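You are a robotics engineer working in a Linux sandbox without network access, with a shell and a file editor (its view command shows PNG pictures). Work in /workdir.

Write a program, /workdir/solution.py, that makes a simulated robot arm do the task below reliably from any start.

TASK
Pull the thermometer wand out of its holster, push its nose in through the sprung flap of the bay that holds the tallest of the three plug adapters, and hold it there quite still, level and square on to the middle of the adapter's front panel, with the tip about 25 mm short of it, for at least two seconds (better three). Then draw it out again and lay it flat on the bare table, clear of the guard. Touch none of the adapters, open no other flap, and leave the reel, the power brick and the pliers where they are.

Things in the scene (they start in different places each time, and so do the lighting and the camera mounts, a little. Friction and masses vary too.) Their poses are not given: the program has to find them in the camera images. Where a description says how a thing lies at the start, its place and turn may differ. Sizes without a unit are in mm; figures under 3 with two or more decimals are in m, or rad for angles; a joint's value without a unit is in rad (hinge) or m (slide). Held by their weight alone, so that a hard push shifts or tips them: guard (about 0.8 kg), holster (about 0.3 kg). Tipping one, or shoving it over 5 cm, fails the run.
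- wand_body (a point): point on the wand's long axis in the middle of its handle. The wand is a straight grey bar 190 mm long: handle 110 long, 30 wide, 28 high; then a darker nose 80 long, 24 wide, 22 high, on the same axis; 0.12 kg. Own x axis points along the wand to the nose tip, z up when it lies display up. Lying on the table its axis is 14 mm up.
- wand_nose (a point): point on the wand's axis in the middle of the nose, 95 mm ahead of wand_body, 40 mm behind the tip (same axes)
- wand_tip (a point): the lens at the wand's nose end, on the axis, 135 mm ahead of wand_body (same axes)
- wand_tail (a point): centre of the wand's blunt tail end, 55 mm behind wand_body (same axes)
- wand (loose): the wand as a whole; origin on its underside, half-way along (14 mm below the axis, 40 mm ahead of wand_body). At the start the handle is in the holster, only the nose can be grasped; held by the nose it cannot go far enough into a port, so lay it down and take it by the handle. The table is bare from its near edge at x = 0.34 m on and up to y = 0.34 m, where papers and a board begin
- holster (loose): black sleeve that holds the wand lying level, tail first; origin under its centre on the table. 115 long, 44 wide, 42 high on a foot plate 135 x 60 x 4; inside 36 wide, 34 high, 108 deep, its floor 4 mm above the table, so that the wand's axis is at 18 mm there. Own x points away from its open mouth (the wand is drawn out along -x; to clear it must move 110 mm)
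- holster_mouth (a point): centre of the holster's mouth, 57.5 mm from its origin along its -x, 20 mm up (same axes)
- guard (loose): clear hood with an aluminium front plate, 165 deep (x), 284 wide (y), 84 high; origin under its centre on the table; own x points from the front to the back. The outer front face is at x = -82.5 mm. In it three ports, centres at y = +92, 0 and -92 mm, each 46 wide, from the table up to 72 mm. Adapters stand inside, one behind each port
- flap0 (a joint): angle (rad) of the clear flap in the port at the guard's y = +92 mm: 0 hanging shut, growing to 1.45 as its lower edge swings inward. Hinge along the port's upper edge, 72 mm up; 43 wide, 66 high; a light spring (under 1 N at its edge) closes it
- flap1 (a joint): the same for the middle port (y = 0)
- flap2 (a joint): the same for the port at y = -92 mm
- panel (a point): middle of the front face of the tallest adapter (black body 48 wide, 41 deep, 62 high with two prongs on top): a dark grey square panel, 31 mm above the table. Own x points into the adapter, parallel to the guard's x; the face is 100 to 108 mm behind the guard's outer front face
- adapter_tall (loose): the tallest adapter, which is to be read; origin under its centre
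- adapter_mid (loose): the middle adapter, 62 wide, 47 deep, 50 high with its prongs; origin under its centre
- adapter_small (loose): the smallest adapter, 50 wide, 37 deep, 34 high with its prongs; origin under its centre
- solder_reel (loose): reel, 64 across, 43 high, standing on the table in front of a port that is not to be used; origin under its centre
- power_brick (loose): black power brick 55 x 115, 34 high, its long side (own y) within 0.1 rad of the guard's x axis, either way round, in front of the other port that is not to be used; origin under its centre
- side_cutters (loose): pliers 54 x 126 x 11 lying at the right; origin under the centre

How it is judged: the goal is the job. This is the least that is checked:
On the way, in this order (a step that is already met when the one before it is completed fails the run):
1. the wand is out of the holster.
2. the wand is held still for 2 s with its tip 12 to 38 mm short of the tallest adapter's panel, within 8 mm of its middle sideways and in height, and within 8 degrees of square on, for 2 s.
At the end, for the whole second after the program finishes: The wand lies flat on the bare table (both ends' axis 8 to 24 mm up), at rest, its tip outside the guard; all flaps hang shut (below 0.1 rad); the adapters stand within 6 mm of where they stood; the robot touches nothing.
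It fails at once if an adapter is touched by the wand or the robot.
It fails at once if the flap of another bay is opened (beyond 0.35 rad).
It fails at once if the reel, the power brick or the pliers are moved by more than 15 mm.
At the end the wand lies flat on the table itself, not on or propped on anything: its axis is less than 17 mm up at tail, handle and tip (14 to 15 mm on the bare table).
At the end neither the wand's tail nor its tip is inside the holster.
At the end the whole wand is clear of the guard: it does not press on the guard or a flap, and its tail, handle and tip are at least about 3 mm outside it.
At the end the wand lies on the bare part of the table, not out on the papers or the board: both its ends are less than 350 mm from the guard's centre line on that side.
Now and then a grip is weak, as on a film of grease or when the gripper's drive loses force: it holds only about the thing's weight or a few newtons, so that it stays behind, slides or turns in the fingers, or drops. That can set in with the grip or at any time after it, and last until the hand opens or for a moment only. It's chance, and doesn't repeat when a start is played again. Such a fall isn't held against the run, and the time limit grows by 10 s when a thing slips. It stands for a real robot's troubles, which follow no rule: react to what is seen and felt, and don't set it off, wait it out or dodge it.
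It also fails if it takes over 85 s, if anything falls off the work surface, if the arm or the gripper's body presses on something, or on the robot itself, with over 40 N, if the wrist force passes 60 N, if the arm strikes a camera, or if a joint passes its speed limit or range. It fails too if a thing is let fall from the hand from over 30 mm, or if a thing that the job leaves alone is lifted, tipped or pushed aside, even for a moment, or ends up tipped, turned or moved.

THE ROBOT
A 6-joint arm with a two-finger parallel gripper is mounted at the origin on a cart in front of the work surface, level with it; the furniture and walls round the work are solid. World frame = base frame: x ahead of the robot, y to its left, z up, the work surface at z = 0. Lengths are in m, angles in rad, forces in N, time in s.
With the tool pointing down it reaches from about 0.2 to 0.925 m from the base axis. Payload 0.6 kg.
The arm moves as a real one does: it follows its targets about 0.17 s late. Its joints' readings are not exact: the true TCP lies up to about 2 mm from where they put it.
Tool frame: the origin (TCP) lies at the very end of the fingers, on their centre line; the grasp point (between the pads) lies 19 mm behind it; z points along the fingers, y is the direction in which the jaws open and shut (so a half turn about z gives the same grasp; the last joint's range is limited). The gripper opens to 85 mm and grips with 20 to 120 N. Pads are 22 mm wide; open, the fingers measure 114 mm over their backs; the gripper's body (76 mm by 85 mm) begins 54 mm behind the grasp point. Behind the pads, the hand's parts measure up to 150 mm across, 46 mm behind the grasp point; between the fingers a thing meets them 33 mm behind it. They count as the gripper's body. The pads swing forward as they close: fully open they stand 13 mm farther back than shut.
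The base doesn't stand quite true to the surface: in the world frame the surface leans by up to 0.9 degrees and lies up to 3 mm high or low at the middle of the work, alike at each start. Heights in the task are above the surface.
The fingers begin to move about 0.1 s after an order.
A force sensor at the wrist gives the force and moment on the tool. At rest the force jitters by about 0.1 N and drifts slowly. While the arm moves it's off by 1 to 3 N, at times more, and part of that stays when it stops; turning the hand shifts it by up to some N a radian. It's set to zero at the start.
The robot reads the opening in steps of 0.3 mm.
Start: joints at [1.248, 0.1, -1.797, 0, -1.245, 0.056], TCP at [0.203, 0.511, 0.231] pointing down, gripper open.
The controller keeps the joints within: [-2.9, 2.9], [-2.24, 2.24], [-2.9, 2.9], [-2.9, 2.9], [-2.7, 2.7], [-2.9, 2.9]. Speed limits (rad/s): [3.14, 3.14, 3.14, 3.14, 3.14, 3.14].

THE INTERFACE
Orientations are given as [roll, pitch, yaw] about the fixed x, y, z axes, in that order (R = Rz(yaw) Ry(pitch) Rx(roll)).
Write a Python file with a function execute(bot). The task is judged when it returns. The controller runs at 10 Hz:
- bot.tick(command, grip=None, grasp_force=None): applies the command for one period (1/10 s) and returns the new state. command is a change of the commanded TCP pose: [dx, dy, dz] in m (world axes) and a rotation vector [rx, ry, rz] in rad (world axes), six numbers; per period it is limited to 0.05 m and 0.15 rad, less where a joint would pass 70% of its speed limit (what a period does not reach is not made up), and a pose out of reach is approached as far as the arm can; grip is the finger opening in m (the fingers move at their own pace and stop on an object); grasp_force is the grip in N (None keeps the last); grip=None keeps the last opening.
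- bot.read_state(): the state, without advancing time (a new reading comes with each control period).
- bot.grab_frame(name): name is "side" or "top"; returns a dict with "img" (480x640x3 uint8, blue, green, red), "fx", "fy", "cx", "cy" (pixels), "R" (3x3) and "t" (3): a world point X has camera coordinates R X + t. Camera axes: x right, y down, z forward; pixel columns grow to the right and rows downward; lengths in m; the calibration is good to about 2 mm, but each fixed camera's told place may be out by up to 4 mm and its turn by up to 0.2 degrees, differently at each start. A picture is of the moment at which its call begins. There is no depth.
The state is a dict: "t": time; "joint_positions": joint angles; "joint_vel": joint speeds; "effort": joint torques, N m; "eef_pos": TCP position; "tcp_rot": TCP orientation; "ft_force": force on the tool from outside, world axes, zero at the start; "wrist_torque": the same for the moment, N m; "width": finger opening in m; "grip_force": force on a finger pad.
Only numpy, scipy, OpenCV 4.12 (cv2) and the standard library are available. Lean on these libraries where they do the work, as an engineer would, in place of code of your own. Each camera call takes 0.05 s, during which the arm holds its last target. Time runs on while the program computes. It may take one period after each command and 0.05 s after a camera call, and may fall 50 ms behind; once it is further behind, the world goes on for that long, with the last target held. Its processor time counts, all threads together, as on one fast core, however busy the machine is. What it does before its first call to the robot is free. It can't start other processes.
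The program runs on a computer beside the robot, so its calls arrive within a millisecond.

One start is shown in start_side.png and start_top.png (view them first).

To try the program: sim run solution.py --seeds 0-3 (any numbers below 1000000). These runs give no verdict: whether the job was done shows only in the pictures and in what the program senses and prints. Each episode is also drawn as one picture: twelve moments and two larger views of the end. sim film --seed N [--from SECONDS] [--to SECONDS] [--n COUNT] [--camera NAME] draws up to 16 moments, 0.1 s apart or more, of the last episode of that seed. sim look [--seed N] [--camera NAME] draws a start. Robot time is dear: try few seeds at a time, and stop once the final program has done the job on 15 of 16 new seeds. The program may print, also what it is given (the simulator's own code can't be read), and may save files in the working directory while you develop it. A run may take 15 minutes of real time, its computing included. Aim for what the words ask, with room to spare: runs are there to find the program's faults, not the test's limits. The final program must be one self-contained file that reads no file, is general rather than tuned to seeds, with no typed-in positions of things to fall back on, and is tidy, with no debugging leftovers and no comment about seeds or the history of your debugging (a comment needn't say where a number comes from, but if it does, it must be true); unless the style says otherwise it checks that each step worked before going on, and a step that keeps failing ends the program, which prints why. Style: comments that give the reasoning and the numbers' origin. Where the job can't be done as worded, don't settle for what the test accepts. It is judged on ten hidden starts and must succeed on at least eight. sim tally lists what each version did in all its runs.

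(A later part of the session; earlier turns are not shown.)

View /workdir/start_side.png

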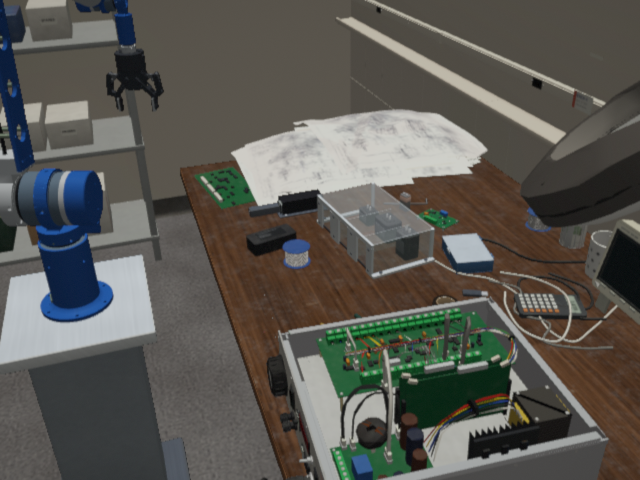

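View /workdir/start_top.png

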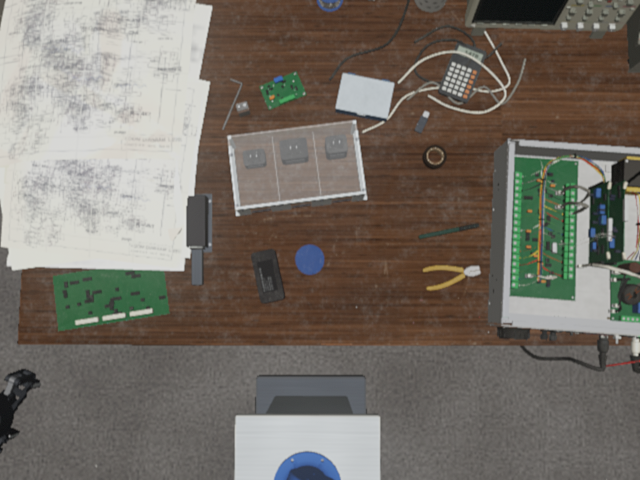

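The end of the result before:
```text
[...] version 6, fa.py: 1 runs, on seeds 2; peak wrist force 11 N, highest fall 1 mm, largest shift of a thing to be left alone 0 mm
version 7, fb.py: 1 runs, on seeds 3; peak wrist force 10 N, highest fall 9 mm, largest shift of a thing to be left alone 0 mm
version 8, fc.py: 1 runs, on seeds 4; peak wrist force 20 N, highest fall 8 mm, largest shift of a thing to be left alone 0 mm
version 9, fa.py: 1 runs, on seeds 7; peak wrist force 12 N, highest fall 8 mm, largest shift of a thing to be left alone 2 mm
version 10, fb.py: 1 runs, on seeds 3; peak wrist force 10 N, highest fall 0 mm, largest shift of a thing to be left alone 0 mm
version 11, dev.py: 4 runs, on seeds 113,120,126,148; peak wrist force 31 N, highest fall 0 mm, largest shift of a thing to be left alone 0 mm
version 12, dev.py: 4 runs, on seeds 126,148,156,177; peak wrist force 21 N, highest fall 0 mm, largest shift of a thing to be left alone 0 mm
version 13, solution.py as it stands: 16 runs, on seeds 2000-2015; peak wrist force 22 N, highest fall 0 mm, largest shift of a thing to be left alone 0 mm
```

View /workdir/pics/film_134_2008.png

View /workdir/pics/film_134_2009.png

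```bash
cd /workdir && sed -n 1,480p solution.py
```

```bash
cd /workdir && sed -n '481,$p' solution.py
```

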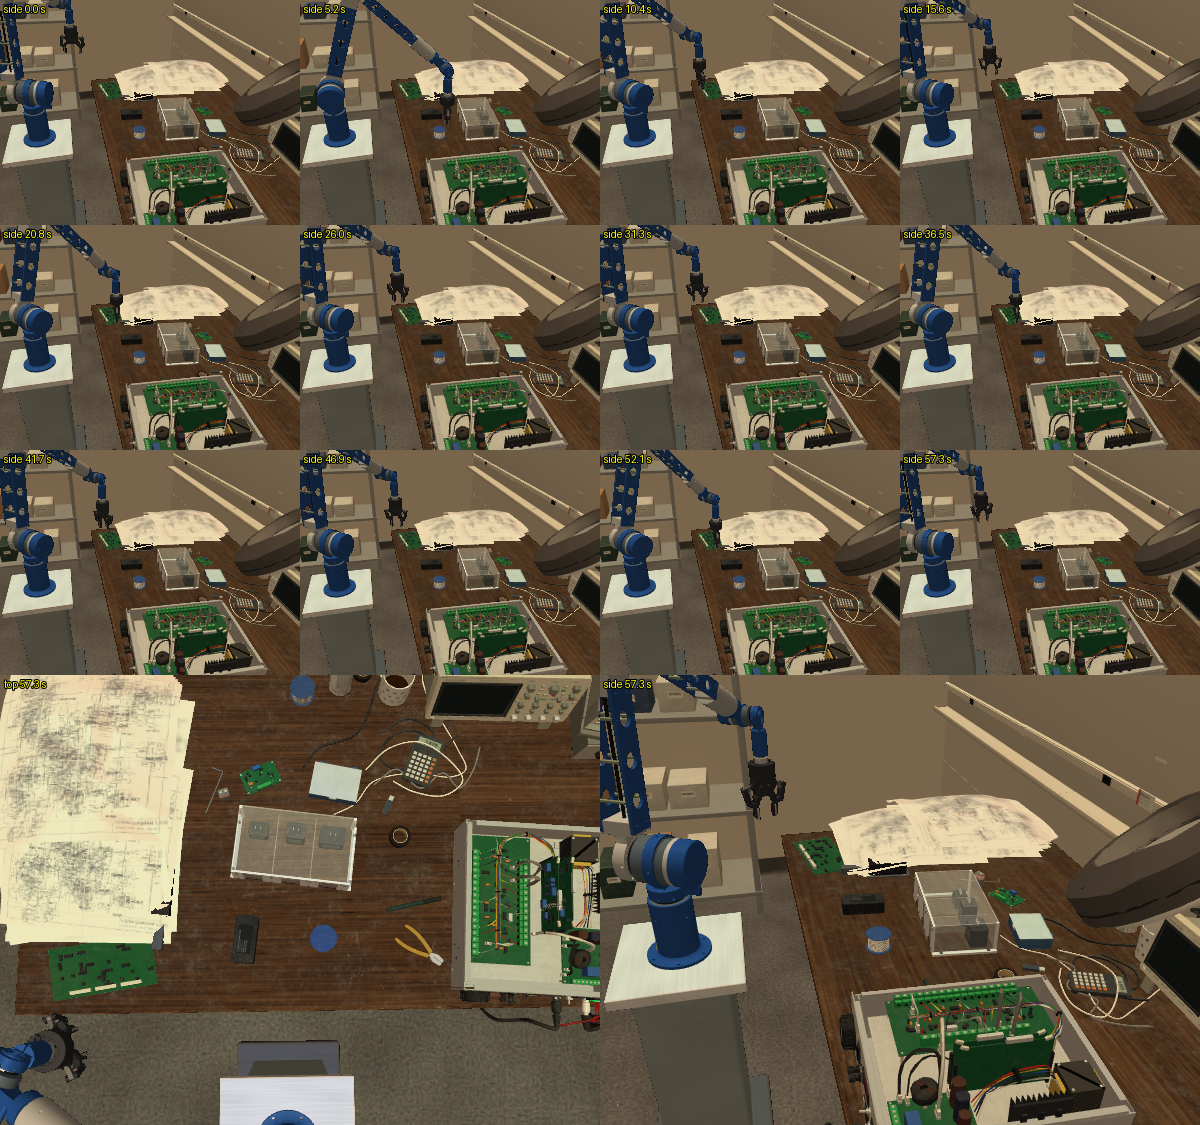

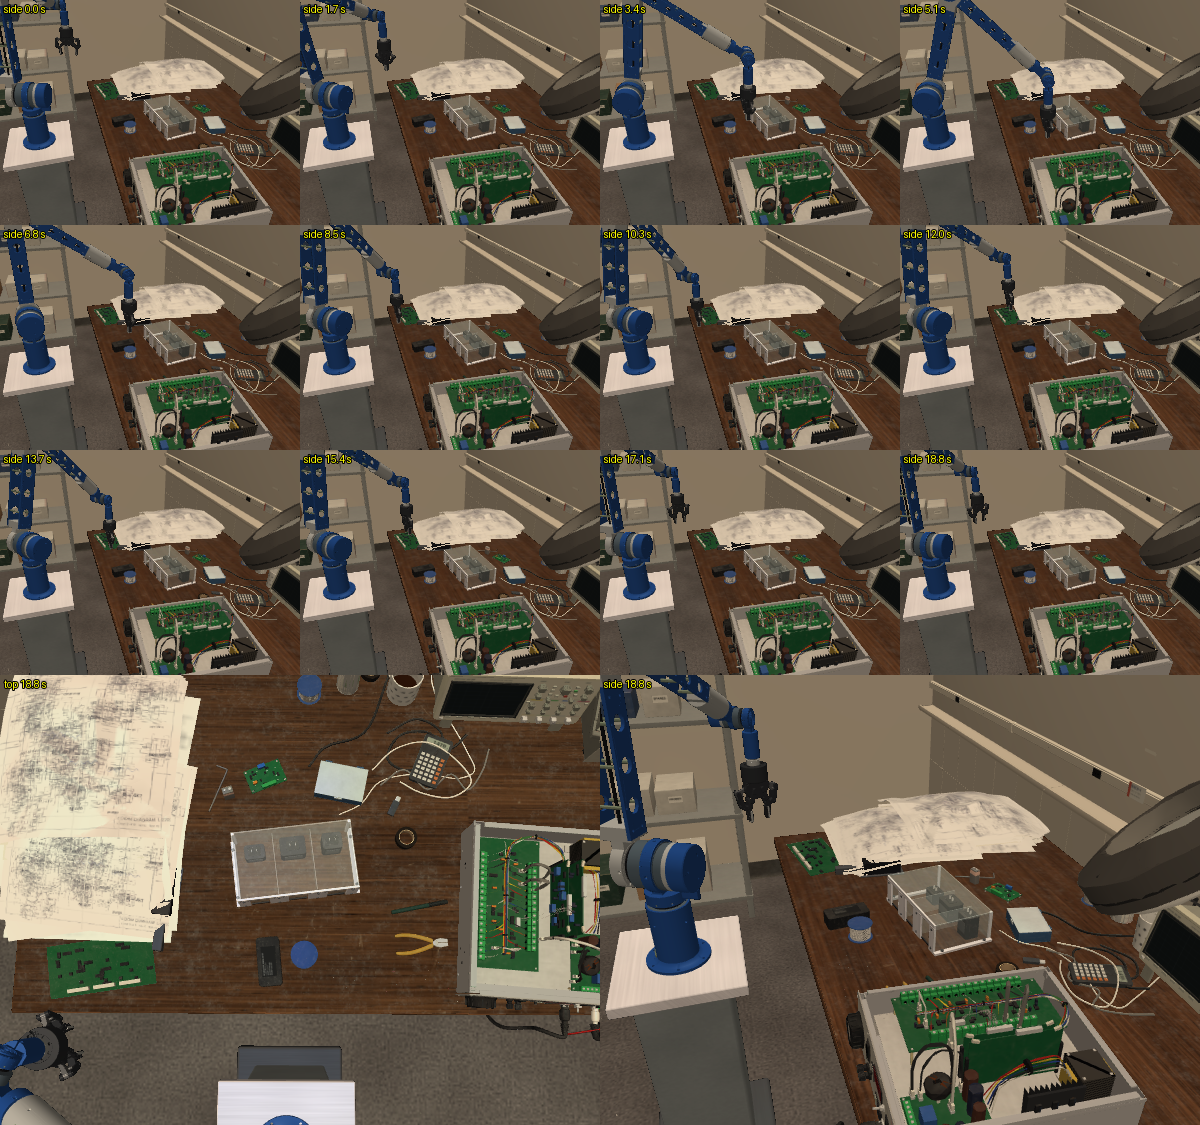

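```text
"""Read the tallest plug adapter with the thermometer wand.

The wand is drawn out of its holster by the nose, laid down, taken by the handle, turned
round, held in front of the adapter and laid down again. One loop drives all this: look where
the wand lies, take it, do as much as that grip allows, put it down. So a wand that slips or
drops is simply found and taken again.

Things are placed in the "map": the top camera's idea of x and y, and the height above the
table. The camera's error (up to 9 mm) is measured by looking at the wand in the hand.
A pose is [x, y, z, yaw, pitch], with the pitch positive nose down.
"""
import itertools

import cv2
import numpy as np
from scipy.ndimage import distance_transform_edt, map_coordinates
from scipy.optimize import minimize
from scipy.spatial.transform import Rotation

cv2.setNumThreads(1)
MM = 1e-3


def box(x0, x1, width, z0, z1, y=0):
    """Corners of a box given in mm; the first is the lowest, the last the highest."""
    return MM * np.array(list(itertools.product((x0, x1), (y - width / 2, y + width / 2), (z0, z1))))


# Sizes from the task. The wand's origin is the middle of its handle, on its axis.
TAIL, TIP, AXIS_UP = -55 * MM, 135 * MM, 14 * MM
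WAND = [box(-55, 55, 30, -14, 14), box(55, 135, 24, -11, 11)]
BALANCE = 30 * MM                   # centroid of those two boxes
HANDLE_TOP = box(-55, 55, 30, 13, 14)
DISPLAY = box(-31, 0, 19, 13, 14)   # as seen in the pictures
SLEEVE, FOOT = box(-57.5, 57.5, 44, 0, 42), box(-67.5, 67.5, 60, 0, 4)
HOLSTERED_NOSE = box(-141, -58, 24, 7, 29)      # in the holster's frame, as seen in the pictures
GUARD = box(-82.5, 82.5, 284, 0, 84)
FRONT, PORTS, PANEL_UP = -82.5 * MM, (92 * MM, 0.0, -92 * MM), 31 * MM
BRICK, REEL = box(-57.5, 57.5, 55, 0, 34), box(-32, 32, 64, 0, 43)
REEL_TOP = MM * np.array([[32 * np.cos(a), 32 * np.sin(a), z]
                          for a in np.arange(16) * np.pi / 8 for z in (41, 43)])
# Origin in the middle of the front face's lower edge. The two lower ones without their
# prongs, for which 13 mm is allowed.
ADAPTERS = {"tall": box(0, 41, 48, 0, 62), "mid": box(0, 47, 62, 0, 37), "small": box(0, 37, 50, 0, 21)}
# The guard's sharpest bright lines, measured in the top pictures: front bar and dividers.
GUARD_LINES = [box(-83.5, -76.5, 260, 83, 84), box(-65, 70, 3, 54, 55, 46), box(-65, 70, 3, 54, 55, -46)]

STAND_OFF = 25 * MM                 # from the tip to the panel
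HOLD_TICKS = 32
LAST_RETRY = 60.0                   # s; laying down, reading anew and laying down take about 25 of the 85
READ_GRIP = 17 * MM                 # as near the balance point as leaves the hand clear of the guard
FINGERS_BELOW_AXIS = 9 * MM         # keeps the finger ends 5 mm off the table
OPENING = 48 * MM                   # the nose plus 12 mm a side; fits between brick and reel
SQUEEZE = 55.0                      # N: holds the wand level by its nose, yet lets the table right it
WRIST_LIMIT = 2.8                   # the last joint's 2.9 rad, less a margin
TRAVEL_UP = 105 * MM                # the empty hand passes over the guard
LOW, HIGH = 6 * MM, 56 * MM         # the carried wand's underside: skimming, or over the reel
AREA = (0.20, 0.90, -0.36, 0.36)    # x and y range that is searched for things
PARK = np.array([0.25, 0.44, 0.15])  # near the start pose, where the arm hides nothing in AREA


class Failure(Exception):
    """The job cannot go on."""


class Upset(Failure):
    """The wand has slipped or something was in the way: let go, look, and try afresh."""


# ---------------------------------------------------------------- geometry

def rotation(yaw, pitch=0.0):
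    c, s, cp, sp = np.cos(yaw), np.sin(yaw), np.cos(pitch), np.sin(pitch)
    return np.array([[c * cp, -s, c * sp], [s * cp, c, s * sp], [-sp, 0, cp]])


def place(pose, points):
    return np.asarray(points) @ rotation(*pose[3:]).T + pose[:3]


def local(pose, points):
    return (np.asarray(points) - pose[:3]) @ rotation(*pose[3:])


def moved(pose, x=0.0, y=0.0, z=0.0, yaw=0.0):
    """The pose shifted along its own axes, then turned."""
    return np.r_[place(pose, [x, y, z]), pose[3] + yaw, pose[4]]


def nudged(pose, values):
    """The pose moved by fitted values: mm along, mm aside and, if given, hundredths of a rad."""
    return moved(pose, values[0] * MM, values[1] * MM, yaw=0.01 * sum(values[2:]))


def wrap(angle):
    return (angle + np.pi) % (2 * np.pi) - np.pi


def grown(shape, margin):
    return shape + margin * np.sign(shape - shape.mean(0))


def grid(x0, x1, y0, y1, step, z=0.0):
    x, y = np.meshgrid(np.arange(x0, x1, step), np.arange(y0, y1, step), indexing="ij")
    return np.stack([x, y, np.full_like(x, z)], -1)


def distance(pose, shape, points):
    """Signed horizontal distance of points from a box."""
    d = np.abs(local(pose, points) - shape.mean(0))[..., :2] - np.ptp(shape, axis=0)[:2] / 2
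    return np.linalg.norm(np.maximum(d, 0), axis=-1) + np.minimum(d.max(-1), 0)


def spread(poses, discs):
    """Discs [x, y, underside, radius] placed at many level poses [x, y, z, yaw] at once."""
    x, y, z, yaw = (np.asarray(poses)[..., i, None] for i in range(4))
    c, s = np.cos(yaw), np.sin(yaw)
    return np.stack([x + c * discs[:, 0] - s * discs[:, 1],
                     y + s * discs[:, 0] + c * discs[:, 1], z + discs[:, 2]], -1)


def wand_discs(grip=0.0, pitch=0.0):
    """The wand as upright discs, about the point `grip` of its axis."""
    along = np.linspace(TAIL + 10 * MM, TIP - 10 * MM, 11) - grip
    return np.array([[a * np.cos(pitch), 0, -AXIS_UP - a * np.sin(pitch), 15 * MM] for a in along])


def hand_discs(grip=0.0):
    """The hand at OPENING as upright discs, relative to the wand's axis: fingers, links, body."""
    fingers = [[0, y, 0, 13] for y in (-28, 28)]
    links = [[0, y, 42, 20] for y in (-35, -17, 0, 17, 35)] + [[0, y, 58, 20] for y in (-46, 46)]
    return MM * np.array(fingers + links + [[0, 0, 73, 45]]) + [grip, 0, -FINGERS_BELOW_AXIS, 0]


def wrist_angle(x, y, yaw):
    """The last joint's angle with the tool down; the arm's plane runs 31 mm beside its base axis."""
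    return np.arctan2(y, x) + np.arcsin(31 * MM / np.hypot(x, y)) - yaw


# ---------------------------------------------------------------- vision

class View:
    """One picture. A later view takes its colour balance and its camera from the `first`."""

    def __init__(self, frame, first=None):
        self.axes = np.asarray(frame["R"])
        self.eye = first.eye if first else -self.axes.T @ frame["t"]
        self.focal = np.array([frame["fx"], frame["fy"]])
        self.centre = np.array([frame["cx"], frame["cy"]])
        self.raw = frame["img"].astype(np.float32)
        self.colours = first.colours if first else self.balance()
        self.white, wood_red, self.wood_light = self.colours
        # Red less blue is 1 on the wood, about 0 on anything grey, and linear across an edge.
        self.wood = cv2.transform(self.raw, np.array([[-1, 0, 1]]) / self.white / wood_red)
        self.light = cv2.transform(self.raw, np.ones((1, 3)) / self.white / 3)

    def balance(self):
        """White is the brightest tenth of the table (the papers); wood is most of its near part."""
        def colours(points):
            return np.stack([self.sample(c, points).ravel() for c in cv2.split(self.raw)], 1)

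        table = colours(grid(0.34, 0.90, -0.35, 0.60, 10 * MM))
        white = np.median(table[table.sum(1) >= np.percentile(table.sum(1), 90)], 0)
        wood = colours(grid(0.34, 0.60, -0.30, 0.25, 10 * MM)) / white
        return white, np.median(wood[:, 2] - wood[:, 0]), np.median(wood.mean(1))

    def dark(self):
        """About 1 on dark grey things, 0 on wood and on paper."""
        return (1 - np.minimum(self.wood, 1.2)) * np.clip((1 - self.light) / 0.55, 0, 1)

    def paper(self):
        return self.light > 0.72

    def blue(self):
        return np.clip(-self.wood - 0.3, 0, 1)

    def change(self, before):
        """1 where the colour differs from an earlier view by 40 levels or more."""
        squares = cv2.transform((self.raw - before.raw) ** 2, np.ones((1, 3)))
        return np.minimum(np.sqrt(squares) / 40, 1)

    def project(self, points):
        p = (points - self.eye) @ self.axes.T
        return p[..., :2] / p[..., 2:] * self.focal + self.centre

    def sample(self, image, points):
        return map_coordinates(image, np.moveaxis(self.project(points), -1, 0)[::-1], order=1)

    def mask(self, pose, shape):
        """The pixels that a convex shape covers."""
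        hull = cv2.convexHull(np.round(self.project(place(pose, shape))).astype(np.int32))
        return cv2.fillConvexPoly(np.zeros(self.light.shape, np.uint8), hull, 1) > 0

    def covered(self, image, covers):
        """The image, made unknown (NaN) where any of the placed shapes covers it."""
        return np.where(np.any([self.mask(*cover) for cover in covers], 0), np.float32(np.nan), image)

    def paint_out(self, pose, shape):
        """Fill a thing in from its surroundings, so that `change` will show it too."""
        self.raw = np.float32(cv2.inpaint(np.uint8(self.raw), np.uint8(self.mask(pose, shape)), 3, cv2.INPAINT_TELEA))


def search(view, image, height, parts, yaws, step=3 * MM):
    """Best level pose for a template of weighted boxes (earlier ones cover later ones)."""
    cells = grid(*AREA, step, height)
    plan = view.sample(image, cells).astype(np.float32)
    reach = step * np.ceil(max(np.linalg.norm(shape[:, :2], axis=1).max() for shape, _ in parts) / step)
    patch = grid(-reach, reach + step / 2, -reach, reach + step / 2, step)
    best_score, best_pose = -np.inf, None
    for yaw in yaws:
        kernel = np.zeros(patch.shape[:2], np.float32)
        for shape, weight in parts:
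            part = (distance(np.array([0, 0, 0, yaw, 0]), shape, patch) <= 0) & (kernel == 0)
            kernel[part] = weight / part.sum()
        scores = cv2.filter2D(plan, -1, kernel, borderType=cv2.BORDER_CONSTANT)
        if scores.max() > best_score:
            best_score, best_pose = scores.max(), np.r_[cells.reshape(-1, 3)[scores.argmax(), :2], 0, yaw, 0]
    return best_score, best_pose


class Outline:
    """A point for each pixel along the outline of some convex shapes, and how well they fit."""

    def __init__(self, view, image, pose, shapes):
        self.view, self.image = view, image
        corners = [np.float32(view.project(place(pose, shape))) for shape in shapes]
        points, normals = [], []
        for shape, pixels in zip(shapes, corners):
            others = [cv2.convexHull(other) for other in corners if other is not pixels]
            hull = cv2.convexHull(pixels, returnPoints=False)[:, 0]
            for i, j in zip(hull, np.roll(hull, -1)):
                edge = np.float64(pixels[j] - pixels[i])
                length = np.hypot(*edge)
                for t in np.arange(0.5, length) / length:
                    if all(cv2.pointPolygonTest(other, tuple(pixels[i] + t * edge), True) < -0.7 for other in others):
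                        points.append(shape[i] + t * (shape[j] - shape[i]))
                        normals.append([edge[1] / length, -edge[0] / length])
        self.points, self.normals = np.array(points), np.array(normals)

    def contrasts(self, pose, reach):
        """Inside less outside, `reach` pixels to either side of each point that is not covered."""
        pixels, step = self.view.project(place(pose, self.points)), reach * self.normals
        values = map_coordinates(self.image, np.r_[pixels - step, pixels + step].T[::-1], order=1)
        contrasts = values[:len(pixels)] - values[len(pixels):]
        return contrasts[np.isfinite(contrasts)]

    def contrast(self, pose, reach):
        return self.contrasts(pose, reach).sum()


def refine(outlines_at, pose_at, start, reaches=(2.5, 1.0)):
    """Raise the outlines' contrast over parameters scaled to about a mm: widely, then finely."""
    values = np.array(start, float)
    for reach in reaches:
        outlines = outlines_at(pose_at(values))
        count = max(sum(len(o.contrasts(pose_at(values), reach)) for o in outlines), 1)
        simplex = values + reach * np.eye(len(values) + 1, len(values), -1)
        result = minimize(lambda v: -sum(o.contrast(pose_at(v), reach) for o in outlines) / count,
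                          values, method="Nelder-Mead",
                          options={"initial_simplex": simplex, "xatol": 0.1, "fatol": 1e-3})
        values = result.x
    return -result.fun, values


def fit(view, image, pose, shapes, turn=True, reaches=(2.5, 1.0)):
    """Refine where a thing stands on the table."""
    score, values = refine(lambda p: [Outline(view, image, p, shapes)], lambda v: nudged(pose, v),
                           np.zeros(2 + turn), reaches)
    return score, nudged(pose, values)


def require(score, least, what):
    if score < least:
        raise Failure(f"cannot make out {what} (score {score:.2f})")


class Scene:
    """What stands where, from one pair of pictures taken before the arm moves."""

    def __init__(self, top_frame, side_frame):
        self.top = top = View(top_frame)
        dark = top.dark()

        bright = np.clip((top.light / top.wood_light - 1) / 0.6, 0, 1)
        score, pose = search(top, bright, 84 * MM, [(GUARD, 1), (grown(GUARD, 20 * MM), -1)],
                             np.arange(-0.4, 0.41, 0.05), 4 * MM)
        require(score, 0.4, "the guard")
        pose = fit(top, bright, pose, [GUARD])[1]
        lines = Outline(top, top.light, pose, GUARD_LINES)
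        pose = max((moved(pose, x * MM, y * MM) for x in range(-6, 7, 2) for y in range(-14, 15, 2)),
                   key=lambda p: lines.contrast(p, 1.0))
        self.guard = fit(top, top.light, pose, GUARD_LINES, reaches=[1.0])[1]

        score, pose = search(top, top.blue(), 43 * MM, [(REEL, 1), (grown(REEL, 10 * MM), -1)], [0.0])
        require(score, 0.4, "the reel")
        self.reel = fit(top, top.blue(), pose, [REEL_TOP], turn=False)[1]
        self.align_side(side_frame)

        # The brick stands before a port; the holster, which looks much like it, does not.
        before_ports = top.mask(self.guard, box(-400, -82.5, 284, 0, 34))
        score, pose = search(top, np.clip(dark, 0, 1) * before_ports, 30 * MM,
                             [(BRICK, 1), (grown(BRICK, 12 * MM), -1)], self.guard[3] + np.arange(-0.1, 0.11, 0.05))
        require(score, 0.5, "the power brick")
        self.brick = fit(top, dark, pose, [BRICK])[1]

        # Paper may lie under the holster or over it, so it counts neither way.
        parts = [(HOLSTERED_NOSE, 0.5), (box(-60, 65, 52, 0, 42), 0.5),
                 (grown(HOLSTERED_NOSE, 15 * MM), -0.6), (grown(FOOT, 12 * MM), -0.4)]
        evidence = np.where(before_ports, -1, np.clip(2 * dark - 1, -1, 1)) * ~top.paper()
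        score, pose = search(top, evidence, 25 * MM, parts, np.arange(-0.6, 0.61, 0.06))
        require(score, 0.35, "the holster with the wand")
        self.holster = self.fit_holster(top, self.side, pose, [HOLSTERED_NOSE, SLEEVE, FOOT],
                                        itertools.product((-6, 0, 6), range(-16, 17, 4), range(-12, 13, 4)))
        self.wand = moved(self.holster, HOLSTERED_NOSE[0, 0] + TIP, 0, 18 * MM, np.pi)
        nose = place(self.wand, grid(70 * MM, 130 * MM, -5 * MM, 6 * MM, 5 * MM))
        self.nose_light = np.percentile(top.sample(top.light, nose), 30)

        self.find_panel()
        self.find_board()
        self.map_bare_table()
        for view in (self.top, self.side):
            view.paint_out(self.holster, grown(HOLSTERED_NOSE, 6 * MM))

    def fit_holster(self, top, side, pose, shapes, starts):
        """Fit in both views. An edge against paper may be the paper's own, so it counts a fifth."""
        images = []
        for view in (top, side):
            dark = view.covered(np.minimum(view.dark(), 1), [(self.guard, GUARD)])
            images += [(view, np.where(view.paper(), np.float32(np.nan), dark)), (view, dark / 4)]

        def outlines_at(p):
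            return [Outline(*image, p, shapes) for image in images]

        outlines = outlines_at(pose)
        start = max(starts, key=lambda v: sum(o.contrast(nudged(pose, v), 2.5) for o in outlines))
        return nudged(pose, refine(outlines_at, lambda v: nudged(pose, v), start)[1])

    def find_panel(self):
        """Try each adapter's outline in each bay and take the assignment that fits best."""
        fits = {(name, bay): fit(self.top, -self.top.wood, moved(self.guard, FRONT + 104 * MM, y), [shape], turn=False)
                for name, shape in ADAPTERS.items() for bay, y in enumerate(PORTS)}
        order = max(itertools.permutations(ADAPTERS), key=lambda o: sum(fits[n, b][0] for b, n in enumerate(o)))
        bay = order.index("tall")
        self.port = moved(self.guard, FRONT, PORTS[bay], PANEL_UP)
        if min(abs(local(self.port, thing[:3])[1]) for thing in (self.reel, self.brick)) < 46 * MM:
            raise Failure("the reel or the brick stands before the bay taken for the tallest adapter's")
        depth, aside, _ = local(self.port, fits["tall", bay][1][:3])
        if abs(depth - 104 * MM) > 9 * MM or abs(aside) > 9 * MM:
            raise Failure("the tallest adapter is not where the wand can reach it through the port")
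        self.panel = moved(self.port, depth, aside)
        print(f"adapters from the left: {', '.join(order)}; panel {depth / MM:.1f} mm in, {aside / MM:+.1f} mm aside")

    def find_board(self):
        """The green circuit board beside the holster; by touch it is about 11 mm high."""
        cells = grid(0.30, 0.60, 0.15, 0.65, 2 * MM)
        blue, green, red = (self.top.sample(c, cells) for c in cv2.split(self.top.raw / self.top.white))
        _, labels, stats, _ = cv2.connectedComponentsWithStats(np.uint8(green - np.maximum(blue, red) > 0.08))
        require(len(stats) - 1, 1, "the circuit board")
        patch = cells[labels == 1 + stats[1:, cv2.CC_STAT_AREA].argmax()]
        (x, y), (length, width), degrees = cv2.minAreaRect(np.float32(patch[:, :2] / MM))
        self.board = np.array([x * MM, y * MM, 0, np.radians(degrees), 0]), box(-length / 2, length / 2, width, 0, 11)

    def align_side(self, frame):
        """Shift the side camera across its line of sight until it agrees about the reel's top."""
        self.side = view = View(frame)

        def pose_at(v):
            return self.reel + np.r_[MM * np.asarray(v) @ view.axes[:2], 0, 0]

        outline = Outline(view, view.blue(), self.reel, [REEL_TOP])
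        start = max(itertools.product(range(-16, 17, 4), repeat=2),
                    key=lambda v: outline.contrast(pose_at(v), 2.5))
        score, values = refine(lambda _: [outline], pose_at, start)
        require(score, 0.2, "the reel from the side")
        view.eye = view.eye + (self.reel - pose_at(values))[:3]

    def map_bare_table(self):
        """For each cell of AREA, the distance to the nearest that is not bare wood."""
        top, cells = self.top, grid(*AREA, 2 * MM)
        woody = (cv2.blur(top.wood, (3, 3)) > 0.5) & (top.light < 1.6 * top.wood_light)
        # Dust on the wood is smaller than any thing.
        woody = cv2.morphologyEx(woody.astype(np.float32), cv2.MORPH_CLOSE, np.ones((3, 3)))
        bare = top.sample(woody, cells) > 0.5
        self.edge = cells[np.argmax(bare.mean(1) > 0.5), 0, 0]
        # The table under the nose will be free, except where there is paper.
        under_nose = distance(self.holster, grown(HOLSTERED_NOSE, 10 * MM), cells) < 0
        bare |= under_nose & (top.sample(top.light, cells) < 0.7)
        self.bare = distance_transform_edt(bare) * 2 * MM

    def bare_margin(self, poses, discs):
        """How far the discs stay from everything but bare table."""
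        cells = (spread(poses, discs)[..., :2] - [AREA[0], AREA[2]]) / (2 * MM)
        return (map_coordinates(self.bare, np.moveaxis(cells, -1, 0), order=1) - discs[:, 3]).min(-1)

    def clearances(self, poses, discs, with_holster=True):
        """How far the discs stay beside or above each of the things that stand on the table."""
        solids = [(self.guard, GUARD), (self.brick, BRICK), (self.reel, REEL), self.board]
        solids += [(self.holster, SLEEVE), (self.holster, FOOT)] * with_holster
        points = spread(poses, discs)
        return np.array([np.maximum(distance(pose, shape, points) - discs[:, 3], points[..., 2] - shape[-1, 2]).min(-1)
                         for pose, shape in solids])

    def clearance(self, poses, discs):
        return self.clearances(poses, discs).min(0)

    def depth_in_holster(self, wand):
        """How far the wand must be drawn to leave the holster's foot 10 mm behind; 0 if it is out."""
        tail = place(wand, [TAIL, 0, 0])
        inside = (distance(self.holster, FOOT, tail) < 0 and tail[2] < SLEEVE[-1, 2]
                  and np.cos(wand[3] - self.holster[3]) < -0.9)
        return local(self.holster, tail)[0] - FOOT[0, 0] + 10 * MM if inside else 0.0

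    def depth_in_port(self, wand):
        """How far the wand must be drawn back to leave the guard 25 mm ahead; 0 if it is out."""
        tip = place(wand, [TIP, 0, 0])
        inside = distance(self.guard, GUARD, tip) < 3 * MM and np.cos(wand[3] - self.guard[3]) > 0.7
        return local(self.guard, tip)[0] - FRONT + 25 * MM if inside else 0.0

    def sheathed(self, wand):
        return self.depth_in_holster(wand) > 0 or self.depth_in_port(wand) > 0

    def find_wand(self, top, side):
        """The wand's pose wherever it lies, with the arm parked."""
        self.holster = self.fit_holster(top, side, self.holster, [SLEEVE, FOOT], [(0, 0, 0)])
        change, covers = top.change(self.top), [(self.guard, GUARD)] + self.holster_covers()
        floor = np.zeros(5), box(0, self.edge / MM, 2000, 0, 0)
        bar = box(-95, 95, 27, 0, 28)
        score, middle = search(top, np.nan_to_num(2 * top.covered(change, covers + [floor]) - 1), 20 * MM,
                               [(bar, 1), (grown(bar, 10 * MM), -0.7)], np.arange(0, np.pi, 0.08))
        require(score, 0.35, "the wand")

        # Part of the bar may be hidden, so try both directions and a range of places along it.
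        change, pale = top.covered(change, covers), top.covered(self.pale(top), covers[:2])

        def outlines_at(pose):
            return [Outline(top, change, pose, WAND)] + self.handle_outlines(top, pale, pose)

        options = []
        for turn in (0, np.pi):
            pose = moved(moved(middle, yaw=turn), -40 * MM, 0, AXIS_UP)
            outlines = outlines_at(pose)
            for along in range(-100, 101, 4):
                option = moved(pose, along * MM)
                options.append((sum(o.contrast(option, 2.0) for o in outlines), option))
        rough = max(options, key=lambda option: option[0])[1]
        pose = nudged(rough, refine(outlines_at, lambda v: nudged(rough, v), np.zeros(3))[1])
        if self.sheathed(pose) or self.clearance(pose[:4], wand_discs()) > 0:
            return pose
        return self.propped(pose, top, change, side)

    def pale(self, top):
        """1 on the handle, which from above is at least 1.3 times as light as the nose; 0 on nose and wood."""
        return np.clip((top.light / self.nose_light - 1.05) / 0.3, 0, 1)

    @staticmethod
    def handle_outlines(top, pale, pose):
        return [Outline(top, pale, pose, [HANDLE_TOP]), Outline(top, -pale, pose, [DISPLAY])]

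    def holster_covers(self):
        return [(self.holster, grown(SLEEVE, 3 * MM)), (self.holster, grown(FOOT, 3 * MM))]

    def propped(self, flat, top, top_change, side):
        """A wand that overlaps another thing may lean on it: the side view tells height and pitch."""
        def pose_at(v):
            rise = v[2] * MM
            sight = (top.eye - flat[:3]) / (top.eye[2] - flat[2])
            return moved(flat, v[0] * MM, v[1] * MM) + np.r_[rise * sight, 0, v[3] * 0.01]

        images = [(top, top_change), (side, side.change(self.side))]
        outline = Outline(*images[1], flat, WAND)
        start = max(itertools.product([0], [0], range(0, 61, 4), range(-44, 45, 4)),
                    key=lambda v: outline.contrast(pose_at(v), 2.5))
        return pose_at(refine(lambda p: [Outline(*image, p, WAND) for image in images], pose_at, start)[1])

    def find_held_wand(self, top, side, held, grip, in_port):
        """How the wand lies in the hand; `held` is the pose expected of its axis at `grip`.

        Returns the score, the errors (along, aside, up, pitch) and the wand's pose.
        """
        def pose_at(v):
```

```text
            pose = moved(held, v[0] * MM, v[1] * MM, v[2] * MM)
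            pose[4] = v[3] * 0.01
            return moved(pose, -grip)

        hand = [(held, box(-14, 14, 60, -10, 45)), (held, box(-22, 22, 130, 42, 70)),
                (held, box(-40, 40, 80, 66, 170)), (held, box(-30, 30, 60, 170, 340))]
        if in_port:
            # Through the lid, the nose differs from the flap by hiding the wood's colour wholly.
            # From the side, the front plate and the flap confuse it, so only the handle counts.
            from_top = np.clip((self.top.wood - top.wood) / np.maximum(self.top.wood, 0.4), -0.3, 1.3)
            from_side = side.covered(side.change(self.side), [(pose_at(np.zeros(4)), box(50, 170, 50, -40, 40))])
        else:
            from_top, from_side = top.change(self.top), side.change(self.side)
        # The first pictures give no true background at the holster's mouth, where the nose was.
        mouth = self.holster, box(-72, -50, 44, 0, 42)
        images = [(top, top.covered(from_top, hand + self.holster_covers())),
                  (side, side.covered(from_side, hand + [mouth]))]
        pale = top.covered(self.pale(top), hand)

        def outlines_at(pose):
            return [Outline(*image, pose, WAND) for image in images] + self.handle_outlines(top, pale, pose)

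        outlines = outlines_at(pose_at(np.zeros(4)))

        def coarse(v):
            """The outlines' contrast, less a little for straying from what is expected."""
            return sum(o.contrast(pose_at(v), 2.5) for o in outlines) - 0.1 * np.abs(v).sum()

        # Scan pitch, aside, along, height and pitch again before refining all four together.
        start = np.zeros(4)
        for i, steps in ((3, range(-80, 81, 4)), (1, range(-9, 10, 3)), (0, range(-60, 61, 4)),
                         (2, range(-18, 7, 3)), (3, range(-80, 81, 4))):
            start = max((np.r_[start[:i], step, start[i + 1:]] for step in steps), key=coarse)
        score, values = refine(outlines_at, pose_at, start)
        return score, values * [MM, MM, MM, 0.01], pose_at(values)


# ---------------------------------------------------------------- the arm

class Arm:
    """Moves of the downward tool; a target is [x, y, z, yaw] in the robot's frame."""

    def __init__(self, bot):
        self.bot = bot
        self.state = bot.read_state()
        self.target = np.r_[self.state["eef_pos"], self.state["tcp_rot"][2]]
        self.attitude = Rotation.from_euler("xyz", self.state["tcp_rot"])
        self.opening = None

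    def pose(self):
        return np.r_[self.state["eef_pos"], self.target[3] + wrap(self.state["tcp_rot"][2] - self.target[3])]

    def step(self, target):
        attitude = Rotation.from_euler("xyz", [np.pi, 0, target[3]])
        command = np.r_[target[:3] - self.target[:3], (attitude * self.attitude.inv()).as_rotvec()]
        self.state = self.bot.tick(command, grip=self.opening, grasp_force=SQUEEZE)
        self.target, self.attitude = np.array(target), attitude

    def wait(self, ticks):
        for _ in range(ticks):
            self.step(self.target)

    def move(self, goal, speed, via=None, watch=None, settle=3):
        """Ease along a parabola drawn towards `via`, at no more than `speed` and 2 m/s^2."""
        start, goal = self.target, np.asarray(goal, float)
        via = (start + goal) / 2 if via is None else via
        path = curve(start, via, goal, ease(np.linspace(0, 1, 21)))
        slopes = 20 * np.abs(np.diff(np.c_[path, wrist_angle(*path.T[[0, 1, 3]])], axis=0))
        peak = np.linalg.norm(slopes[:, :3], axis=1).max()
        # The controller drops whatever exceeds 1.5 rad/s of the tool or 2.2 rad/s of a joint.
        seconds = max(peak / speed, np.sqrt(2 * peak), slopes[:, 3].max() / 1.42, slopes[:, 4].max() / 1.9, 0.1)
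        ticks = int(np.ceil(10 * seconds))
        for target in list(curve(start, via, goal, ease(np.arange(1, ticks + 1) / ticks))) + [goal] * settle:
            self.step(target)
            if watch:
                watch()

    def trim(self, goal):
        """Make up the millimetre by which the arm settles off its target."""
        self.move(self.target + goal - self.pose(), 0.05)

    def lower(self, height, speed, limit):
        """Go down to `height` unless the force rises by `limit` first; True if it did."""
        rest = self.state["ft_force"][2]
        while self.target[2] > height:
            self.step(self.target - [0, 0, min(speed / 10, self.target[2] - height + 1e-6), 0])
            if self.state["ft_force"][2] - rest > limit:
                # Stop where the tool is. The arm lags, so a true contact is still felt a tick later.
                self.step(np.r_[self.target[:2], self.pose()[2], self.target[3]])
                if self.state["ft_force"][2] - rest > limit / 2:
                    return True
        return False


def ease(u):
    return u * u * (3 - 2 * u)


def curve(start, via, goal, u):
    u = u[:, None]
    return (1 - u) ** 2 * start + 2 * u * (1 - u) * np.asarray(via)[..., None, :] + u ** 2 * goal


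# ---------------------------------------------------------------- the job

class Job:
    def __init__(self, bot):
        self.bot, self.arm = bot, Arm(bot)
        self.scene = Scene(bot.grab_frame("top"), bot.grab_frame("side"))
        self.touches = []
        self.reading = self.read = False        # a reading is under way; one has been made
        # A Kalman filter's state: the map's offset from the robot's frame in x and y, and the
        # point of the wand's axis that is gripped.
        self.estimate, self.covariance = np.zeros(3), np.diag([4 * MM, 4 * MM, 0]) ** 2
        self.turn = 0.0                 # the tool's yaw less the wand's
        self.pitch = self.sag = 0.0     # of a wand that has slipped in the fingers
        self.seen = self.scene.wand     # the wand at the last look
        self.tail_up = 0.0              # the tail's height error at the last good look

    def say(self, text):
        print(f"{self.arm.state['t']:5.1f} s  {text}")

    # The hand's place is told as the map pose [x, y, z, yaw] of the wand's axis between the pads.

    def table_height(self, point):
        if len(self.touches) < 2:
            return self.touches[0][2] if self.touches else 0.0
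        a, b = self.touches
        span = (b - a)[:2]
        return a[2] + (b - a)[2] * np.clip((point[:2] - a[:2]) @ span / (span @ span), -0.5, 1.5)

    def map_to_robot(self, pose):
        return np.r_[-self.estimate[:2], self.table_height(pose) - FINGERS_BELOW_AXIS, self.turn]

    def tool(self, held):
        return held[:4] + self.map_to_robot(held)

    def held(self):
        pose = self.arm.pose()
        return np.r_[pose - self.map_to_robot(pose), 0]

    def views(self):
        top, side = self.bot.grab_frame("top"), self.bot.grab_frame("side")
        return View(top, self.scene.top), View(side, self.scene.side)

    def rise(self):
        """Lift the empty hand to where it may travel."""
        if self.arm.target[2] < TRAVEL_UP:
            self.arm.move(np.r_[self.arm.target[:2], TRAVEL_UP, self.arm.target[3]], 0.3, settle=0)

    def fly(self, goal):
        """Take the empty hand over everything and straight down to `goal`."""
        self.rise()
        self.arm.move(np.r_[goal[:2], TRAVEL_UP, goal[3]], 0.45, settle=1)
        rest = self.arm.state["ft_force"][2]

        def watch():
            if self.arm.state["ft_force"][2] - rest > 10:
                self.rise()
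                raise Upset("the hand met something on its way down")

        self.arm.move(goal, 0.2, watch=watch)

    def feel_table(self):
        """Touch the table before the port and before the holster: it may be 7 mm off z = 0."""
        scene = self.scene
        self.arm.opening = 0.0
        for wish in (moved(scene.port, -75 * MM), moved(scene.wand, TIP + 30 * MM)):
            spots = grid(-0.08, 0.081, -0.08, 0.081, 0.01).reshape(-1, 3) + [*wish[:2], AXIS_UP]
            spots = np.c_[spots, np.full(len(spots), wrap(2 * wish[3]) / 2)]
            room = np.minimum(scene.clearance(spots, hand_discs()), scene.bare_margin(spots, hand_discs()[:2]))
            spot = spots[np.argmin(np.linalg.norm(spots[:, :2] - wish[:2], axis=1) - 10 * np.minimum(room, 15 * MM))]
            self.fly(np.r_[spot[:2], self.table_height(spot) + 7 * MM, spot[3]])
            # At 7 mm/s the arm's lag adds under 20 N before it stops (it yields about 10 N a mm).
            if not self.arm.lower(-12 * MM, 7 * MM, 2.5):
                raise Failure("felt no table")
            self.touches.append(self.arm.pose()[:3])
        self.say("table at " + " and ".join(f"{p[2] / MM:+.1f}" for p in self.touches) + " mm")

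    def can_read_from(self, poses):
        """Whether wands lying at these poses can be taken by the handle and turned to the port."""
        x, y, _ = np.moveaxis(spread(poses, np.array([[READ_GRIP, 0, 0]]))[..., 0, :], -1, 0)
        return np.abs(wrap(wrist_angle(x, y, poses[..., 3]))) < WRIST_LIMIT

    def choose_grip(self, wand):
        """The point of the axis nearest READ_GRIP where the hand has room."""
        grips = READ_GRIP + np.arange(-11, 19) * 5 * MM
        grips = grips[np.abs(grips - 55 * MM) > 14 * MM]        # not astride the shoulder
        poses = np.array([moved(wand, g)[:4] for g in grips])
        rooms = self.scene.clearances(poses, hand_discs())
        # Before the camera's error is known the hand needs more room.
        wanted = 15 * MM if wand is self.scene.wand else 3 * MM
        best = np.argmin(np.abs(grips - READ_GRIP) + 100 * np.linalg.norm(np.maximum(wanted - rooms, 0), axis=0))
        # The discs are a few mm larger than the hand.
        if rooms[:, best].min() < -4 * MM:
            raise Failure("no room for the fingers anywhere along the wand")
        return grips[best]

    def take(self, wand, grip, for_reading):
        held = moved(wand, grip)
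        wrist = wrist_angle(*held[:2], held[3])
        # For reading the tool faces the way the wand does; otherwise a half turn will do too.
        self.turn = wrist - (wrap(wrist) if for_reading else wrap(2 * wrist) / 2)
        self.arm.opening = OPENING
        self.fly(self.tool(held))
        self.arm.trim(self.tool(held))
        self.arm.opening = 0.0
        self.arm.wait(4)
        self.pitch, self.sag = wand[4], 0.0
        # The camera's error along the wand goes into the grip.
        link = np.array([[1, 0, 0], [0, 1, 0], [np.cos(wand[3]), np.sin(wand[3]), 0]])
        self.estimate[2], self.covariance = grip, link @ self.covariance @ link.T
        if not 18 * MM < self.arm.state["width"] < 36 * MM:
            self.arm.opening = OPENING
            raise Upset(f"the fingers closed to {self.arm.state['width'] / MM:.0f} mm")

    def holding(self):
        return self.arm.opening == 0 and self.arm.state["width"] > 15 * MM

    def weak(self):
        return self.arm.state["grip_force"] < 0.7 * SQUEEZE

    def shift(self, goal, speed, via=None, settle=3):
        """Move the held wand; stop if it is lost or runs into something."""
        forces, squeeze = [self.arm.state["ft_force"]], self.arm.state["grip_force"]

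        def watch():
            if not self.holding():
                raise Upset("the wand has left the fingers")
            # A sound grip's force is steady to about 1 N. A weak one still serves to drag the wand along.
            now = self.arm.state["grip_force"]
            if self.reading and (self.weak() or abs(now - squeeze) > 3):
                raise Upset(f"the grip has faltered ({now:.0f} N)")
            # The sensor wanders by several N as the hand turns, so only a quick rise counts.
            forces.append(self.arm.state["ft_force"])
            if np.linalg.norm(forces[-1] - forces[-5:][0]) > 12:
                self.arm.move(self.arm.pose(), 0.5)
                raise Upset("the wand or the hand met something")

        self.arm.move(self.tool(goal), speed, None if via is None else self.tool(via), watch, settle)

    def look(self, leeway=7 * MM, in_port=False):
        """Measure the wand in the hand and update the estimate; says how it has slipped, if it has.

        `leeway` is for the tip's height. In the port that is not seen, so the tail must stay as it was.
        """
        held, grip = self.held(), self.estimate[2]
        score, (along, aside, up, pitch), self.seen = self.scene.find_held_wand(*self.views(), held, grip, in_port)
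        if score < 0.25:
            self.seen = moved(held, -grip)
            return "the wand is not seen in the hand"
        sensing = np.c_[rotation(held[3])[:2, :2].T, [-1, 0]]
        # The camera's error differs by about a mm from place to place.
        self.covariance += np.eye(3) * MM ** 2
        doubt = sensing @ self.covariance @ sensing.T + np.eye(2) * (0.5 * MM) ** 2
        tail_up, tip_up = up - (np.array([TAIL, TIP]) - grip) * np.sin(pitch)
        off_level = abs(tail_up - self.tail_up) > 3.5 * MM if in_port else abs(tip_up) > leeway
        if off_level or abs(pitch) > 0.08 or abs(along) > 3 * np.sqrt(doubt[0, 0]):
            self.estimate[2] -= along
            self.pitch, self.sag = pitch, -up
            return (f"the wand has slid {along / MM:+.0f} mm, sunk {-up / MM:+.0f} mm "
                    f"and tipped {np.degrees(pitch):+.0f} degrees in the fingers")
        if not in_port:
            gain = self.covariance @ sensing.T @ np.linalg.inv(doubt)
            self.estimate += gain @ [along, aside]
            self.covariance -= gain @ sensing @ self.covariance
            self.pitch, self.sag, self.tail_up = 0.0, 0.0, tail_up
        return None

    def check(self, **how):
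        if trouble := self.look(**how):
            raise Upset(trouble)

    def carry(self, goal):
        """Carry the wand to `goal` round the guard, as low as the things in the way allow."""
        scene, grip, start, goal = self.scene, self.estimate[2], self.held()[:4], goal[:4].copy()
        wand = wand_discs(grip, self.pitch) - [0, 0, self.sag, 0]
        discs, drop = np.r_[wand, hand_discs()], -wand[:, 2].min()
        # Of the goal's equal yaws, the one that suits the wrist.
        wrist = wrist_angle(*goal[:2], goal[3] + self.turn)
        goal[3] += wrist - wrap(wrist)
        swing = (goal - start)[3] / 2
        bends = np.array(list(itertools.product(np.arange(-0.24, 0.13, 0.04), np.arange(-0.15, 0.16, 0.05), [0],
                                                (-swing, 0, swing))))
        best, least = (np.inf,), min(3 * MM, scene.clearance(start, discs) - MM)
        for height in (LOW + drop, HIGH + drop):
            a, b = (np.r_[p[:2], height, p[3]] for p in (start, goal))
            vias = (a + b) / 2 + bends
            paths = curve(a, vias, b, np.linspace(0, 1, 21))
            room = scene.clearance(paths, discs)
            points = spread(paths, np.array([[along - grip, 0, 0] for along in (TAIL, BALANCE, TIP)]))
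            strides = np.linalg.norm(np.diff(points, axis=1), axis=-1).max(-1)
            # A short way, with 15 mm of room, and the wand's weight well over the table in case it drops.
            risk = (np.maximum(15 * MM - room, 0) + np.maximum(scene.edge + 70 * MM - points[..., 1, 0], 0) / 15) / MM
            cost = (strides * (1 + risk[:, 1:])).sum(1) + 5 * height + 0.05 * np.abs(bends[:, 3])
            cost[room.min(1) < least] = np.inf
            cost[np.abs(wrist_angle(paths[..., 0], paths[..., 1], paths[..., 3] + self.turn)).max(1) > 2.87] = np.inf
            if cost.min() < best[0]:
                best = (cost.min(), a, vias[cost.argmin()], b)
        if len(best) == 1:
            raise Failure("no free way to carry the wand")
        _, a, via, b = best
        high, below = a[2] > LOW + drop, np.r_[start[:2], AXIS_UP, start[3]]
        if high and self.weak() and scene.clearance(below, np.r_[wand_discs(grip), hand_discs()]) > 0:
            if place(self.held(), [BALANCE - grip, 0, 0])[0] > scene.edge + 20 * MM:
                raise Upset("the grip is too weak to lift the wand over anything")
        self.shift(a, 0.15, settle=1)
        if high and not self.reading:
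            # Lifted off what it leant on, a loose wand tips further, and would sweep things along.
            before = abs(self.pitch)
            self.arm.wait(2)
            self.look()
            if abs(self.pitch) > before + 0.06:
                return self.carry(goal)
        self.shift(b, 0.3, via, settle=2)

    def draw_out(self, wand):
        """Lift the wand by under half the holster's 6 mm of headroom, and free it if it is in there or in a port."""
        scene = self.scene
        self.shift(self.held() + [0, 0, 2.5 * MM, 0, 0], 0.05, settle=2)
        start = self.held()
        if depth := scene.depth_in_port(wand):
            self.shift(moved(start, -depth), 0.12)
        elif depth := scene.depth_in_holster(wand):
            # With 6 mm of play sideways, the wand can turn about the mouth by up to 0.3 rad as it
            # comes out. That is used where straight on would run into the board or the guard.
            mouth = local(start, place(scene.holster, [SLEEVE[0, 0], 0, 0]))[0]
            discs, options = np.r_[wand_discs(self.estimate[2]), hand_discs()], []
            for veer in np.arange(-0.3, 0.31, 0.1):
                path = np.array([moved(moved(start, mouth, yaw=veer * u), depth * u - mouth)[:4]
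                                 for u in np.linspace(0, 1, 11)])
                shortfall = np.maximum(12 * MM - scene.clearances(path, discs, with_holster=False), 0)
                options.append((shortfall.sum() + 0.01 * abs(veer), path))
            path = min(options, key=lambda option: option[0])[1]
            self.shift(path[-1], 0.15, via=2 * path[5] - (path[0] + path[-1]) / 2)

    def take_reading(self):
        scene, self.reading = self.scene, True
        self.shift(self.held() + [0, 0, 15 * MM, 0, 0], 0.08)
        self.check()

        def tip_short_of_panel(gap):
            held = moved(scene.panel, self.estimate[2] - TIP - gap)
            held[3] = self.held()[3] + wrap(held[3] - self.held()[3])
            return held

        # Far enough out that the tip is clear of the flap even before the camera's error is known.
        outside = local(scene.port, scene.panel[:3])[0] + 28 * MM
        self.carry(tip_short_of_panel(outside))
        self.shift(tip_short_of_panel(outside), 0.15)
        self.check(leeway=4.5 * MM)
        self.shift(tip_short_of_panel(outside), 0.05, settle=1)
        try:
            self.shift(tip_short_of_panel(STAND_OFF), 0.1)
            self.arm.trim(self.tool(tip_short_of_panel(STAND_OFF)))
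            self.check_aim()
            self.arm.wait(HOLD_TICKS)
            # A slip does not undo itself: aimed well before and after means aimed well throughout.
            self.check_aim()
        finally:
            if self.holding():
                self.arm.move(self.tool(tip_short_of_panel(outside)), 0.12)
        # Out here the tip's height is seen well. If it has dipped, it may have done so in the hold:
        # read again, unless the time is too short for that.
        if self.arm.state["t"] < LAST_RETRY:
            self.check(leeway=6 * MM)
        self.read = True

    def check_aim(self):
        self.check(in_port=True)
        gap, aside, _ = local(self.scene.panel, place(self.seen, [TIP, 0, 0])) / MM
        self.say(f"tip {-gap:.1f} mm short of the panel, {aside:+.1f} mm aside")
        if abs(gap + STAND_OFF / MM) > 8 or abs(aside) > 5:
            raise Upset("the tip is off its mark")

    def choose_site(self):
        """A pose near the hand where the wand lies free on bare table and can be taken again."""
        scene, grip, here = self.scene, self.estimate[2], self.held()[:4]
        turns = np.r_[0, np.outer([-1, 1], [0.1, 0.2, 0.3, 0.45, 0.6, 0.8, 1.0, 1.3, 1.6, 2.0, 2.4, 2.7]).ravel()]
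        ahead, aside = np.arange(-150, 290, 10) * MM, np.arange(-450, 210, 10) * MM
        moves = np.stack(np.meshgrid(ahead, aside, 0, turns), -1).reshape(-1, 4)
        sites = np.r_[here[:2], AXIS_UP, here[3]] + moves
        wand = wand_discs(grip)
        keep = scene.bare_margin(sites, wand[::5]) > 0
        keep &= np.abs(wrist_angle(*sites.T[:2], sites[:, 3] + self.turn)) < WRIST_LIMIT
        keep &= spread(sites, wand[[0, -1]])[..., 0].max(1) < scene.guard[0]
        hands = hand_discs()
        if not self.read:
            hands = np.r_[hands, hand_discs(READ_GRIP - grip)]
            origins = np.c_[spread(sites, np.array([[-grip, 0, 0]]))[:, 0], sites[:, 3]]
            keep &= self.can_read_from(origins + [0, 0, 0, 0.06]) & self.can_read_from(origins - [0, 0, 0, 0.06])
        moves, sites = moves[keep], sites[keep]
        low = np.r_[wand, hands[hands[:, 2] < 0]]
        room = np.minimum(scene.clearance(sites, np.r_[wand, hands]), scene.bare_margin(sites, low))
        if not np.any(room > 5 * MM):
            raise Failure("no free place to lay the wand")
        # Near the hand, with 15 mm of room, and if it can be, 40 mm in from the table's edge.
        overhang = np.maximum(scene.edge + 50 * MM - spread(sites, wand)[..., 0].min(1), 0)
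        cost = np.linalg.norm(moves * [1, 1, 0, 0.1], axis=1) - 12 * np.minimum(room, 15 * MM) + 2 * overhang
        return sites[np.argmin(np.where(room > 5 * MM, cost, np.inf))]

    def put_down(self):
        """Lay the wand on the table, however it now lies in the fingers, and let go."""
        arm, self.reading = self.arm, False
        if self.holding():
            if trouble := self.look():
                self.say(trouble)
            try:
                # A wand that has stayed behind in the holster or the port is let go where it is.
                if not self.scene.sheathed(self.seen):
                    self.carry(self.choose_site())
            except Upset as upset:
                self.say(upset)
        if self.holding():
            # Pressed on the table with a few N, a wand that has tipped turns level in the fingers.
            floor = self.tool(np.r_[self.held()[:2], AXIS_UP, 0])[2] - 1.5 * MM
            if not arm.lower(floor + 4 * MM + max(self.sag, 0), 40 * MM, 15):
                arm.lower(floor, 10 * MM, 6)
            arm.wait(1)
        arm.opening = OPENING
        arm.wait(3)

    def find_wand(self):
        """Park the arm out of the cameras' way and look."""
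        self.rise()
        # On the way, turn the wrist half-way to where the grip for reading will need it.
        x, y, _, yaw = self.arm.target
        wrist = (wrist_angle(x, y, yaw) + wrap(wrist_angle(x, y, yaw - self.turn))) / 2
        self.arm.move(np.r_[PARK, wrist_angle(*PARK[:2], 0) - wrist], 0.45, settle=1)
        return self.scene.find_wand(*self.views())

    def lies_free(self, wand):
        scene = self.scene
        return (not scene.sheathed(wand) and scene.clearance(wand[:4], wand_discs()) > 3 * MM
                and abs(wand[2] - AXIS_UP) < 5 * MM and abs(wand[4]) < 0.06)

    def run(self):
        scene = self.scene
        self.feel_table()
        wand = scene.wand
        for _ in range(6):
            grip = self.choose_grip(wand)
            ready = (not self.read and grip < READ_GRIP + 6 * MM
                     and self.lies_free(wand) and self.can_read_from(wand[:4]))
            self.say(f"taking the wand {(TIP - grip) / MM:.0f} mm from its tip")
            try:
                self.take(wand, grip, ready)
                if ready:
                    self.take_reading()
                else:
                    self.draw_out(wand)
            except Upset as upset:
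                self.say(upset)
                self.arm.wait(3)
            self.put_down()
            wand = self.find_wand()
            if self.read and self.lies_free(wand) and scene.bare_margin(wand[:4], wand_discs()) > 0:
                self.say("done: the adapter is read and the wand lies on the bare table")
                return
        raise Failure("the job is still not done after six grips")


def execute(bot):
    try:
        Job(bot).run()
    except Failure as failure:
        print(f"giving up: {failure}")
```

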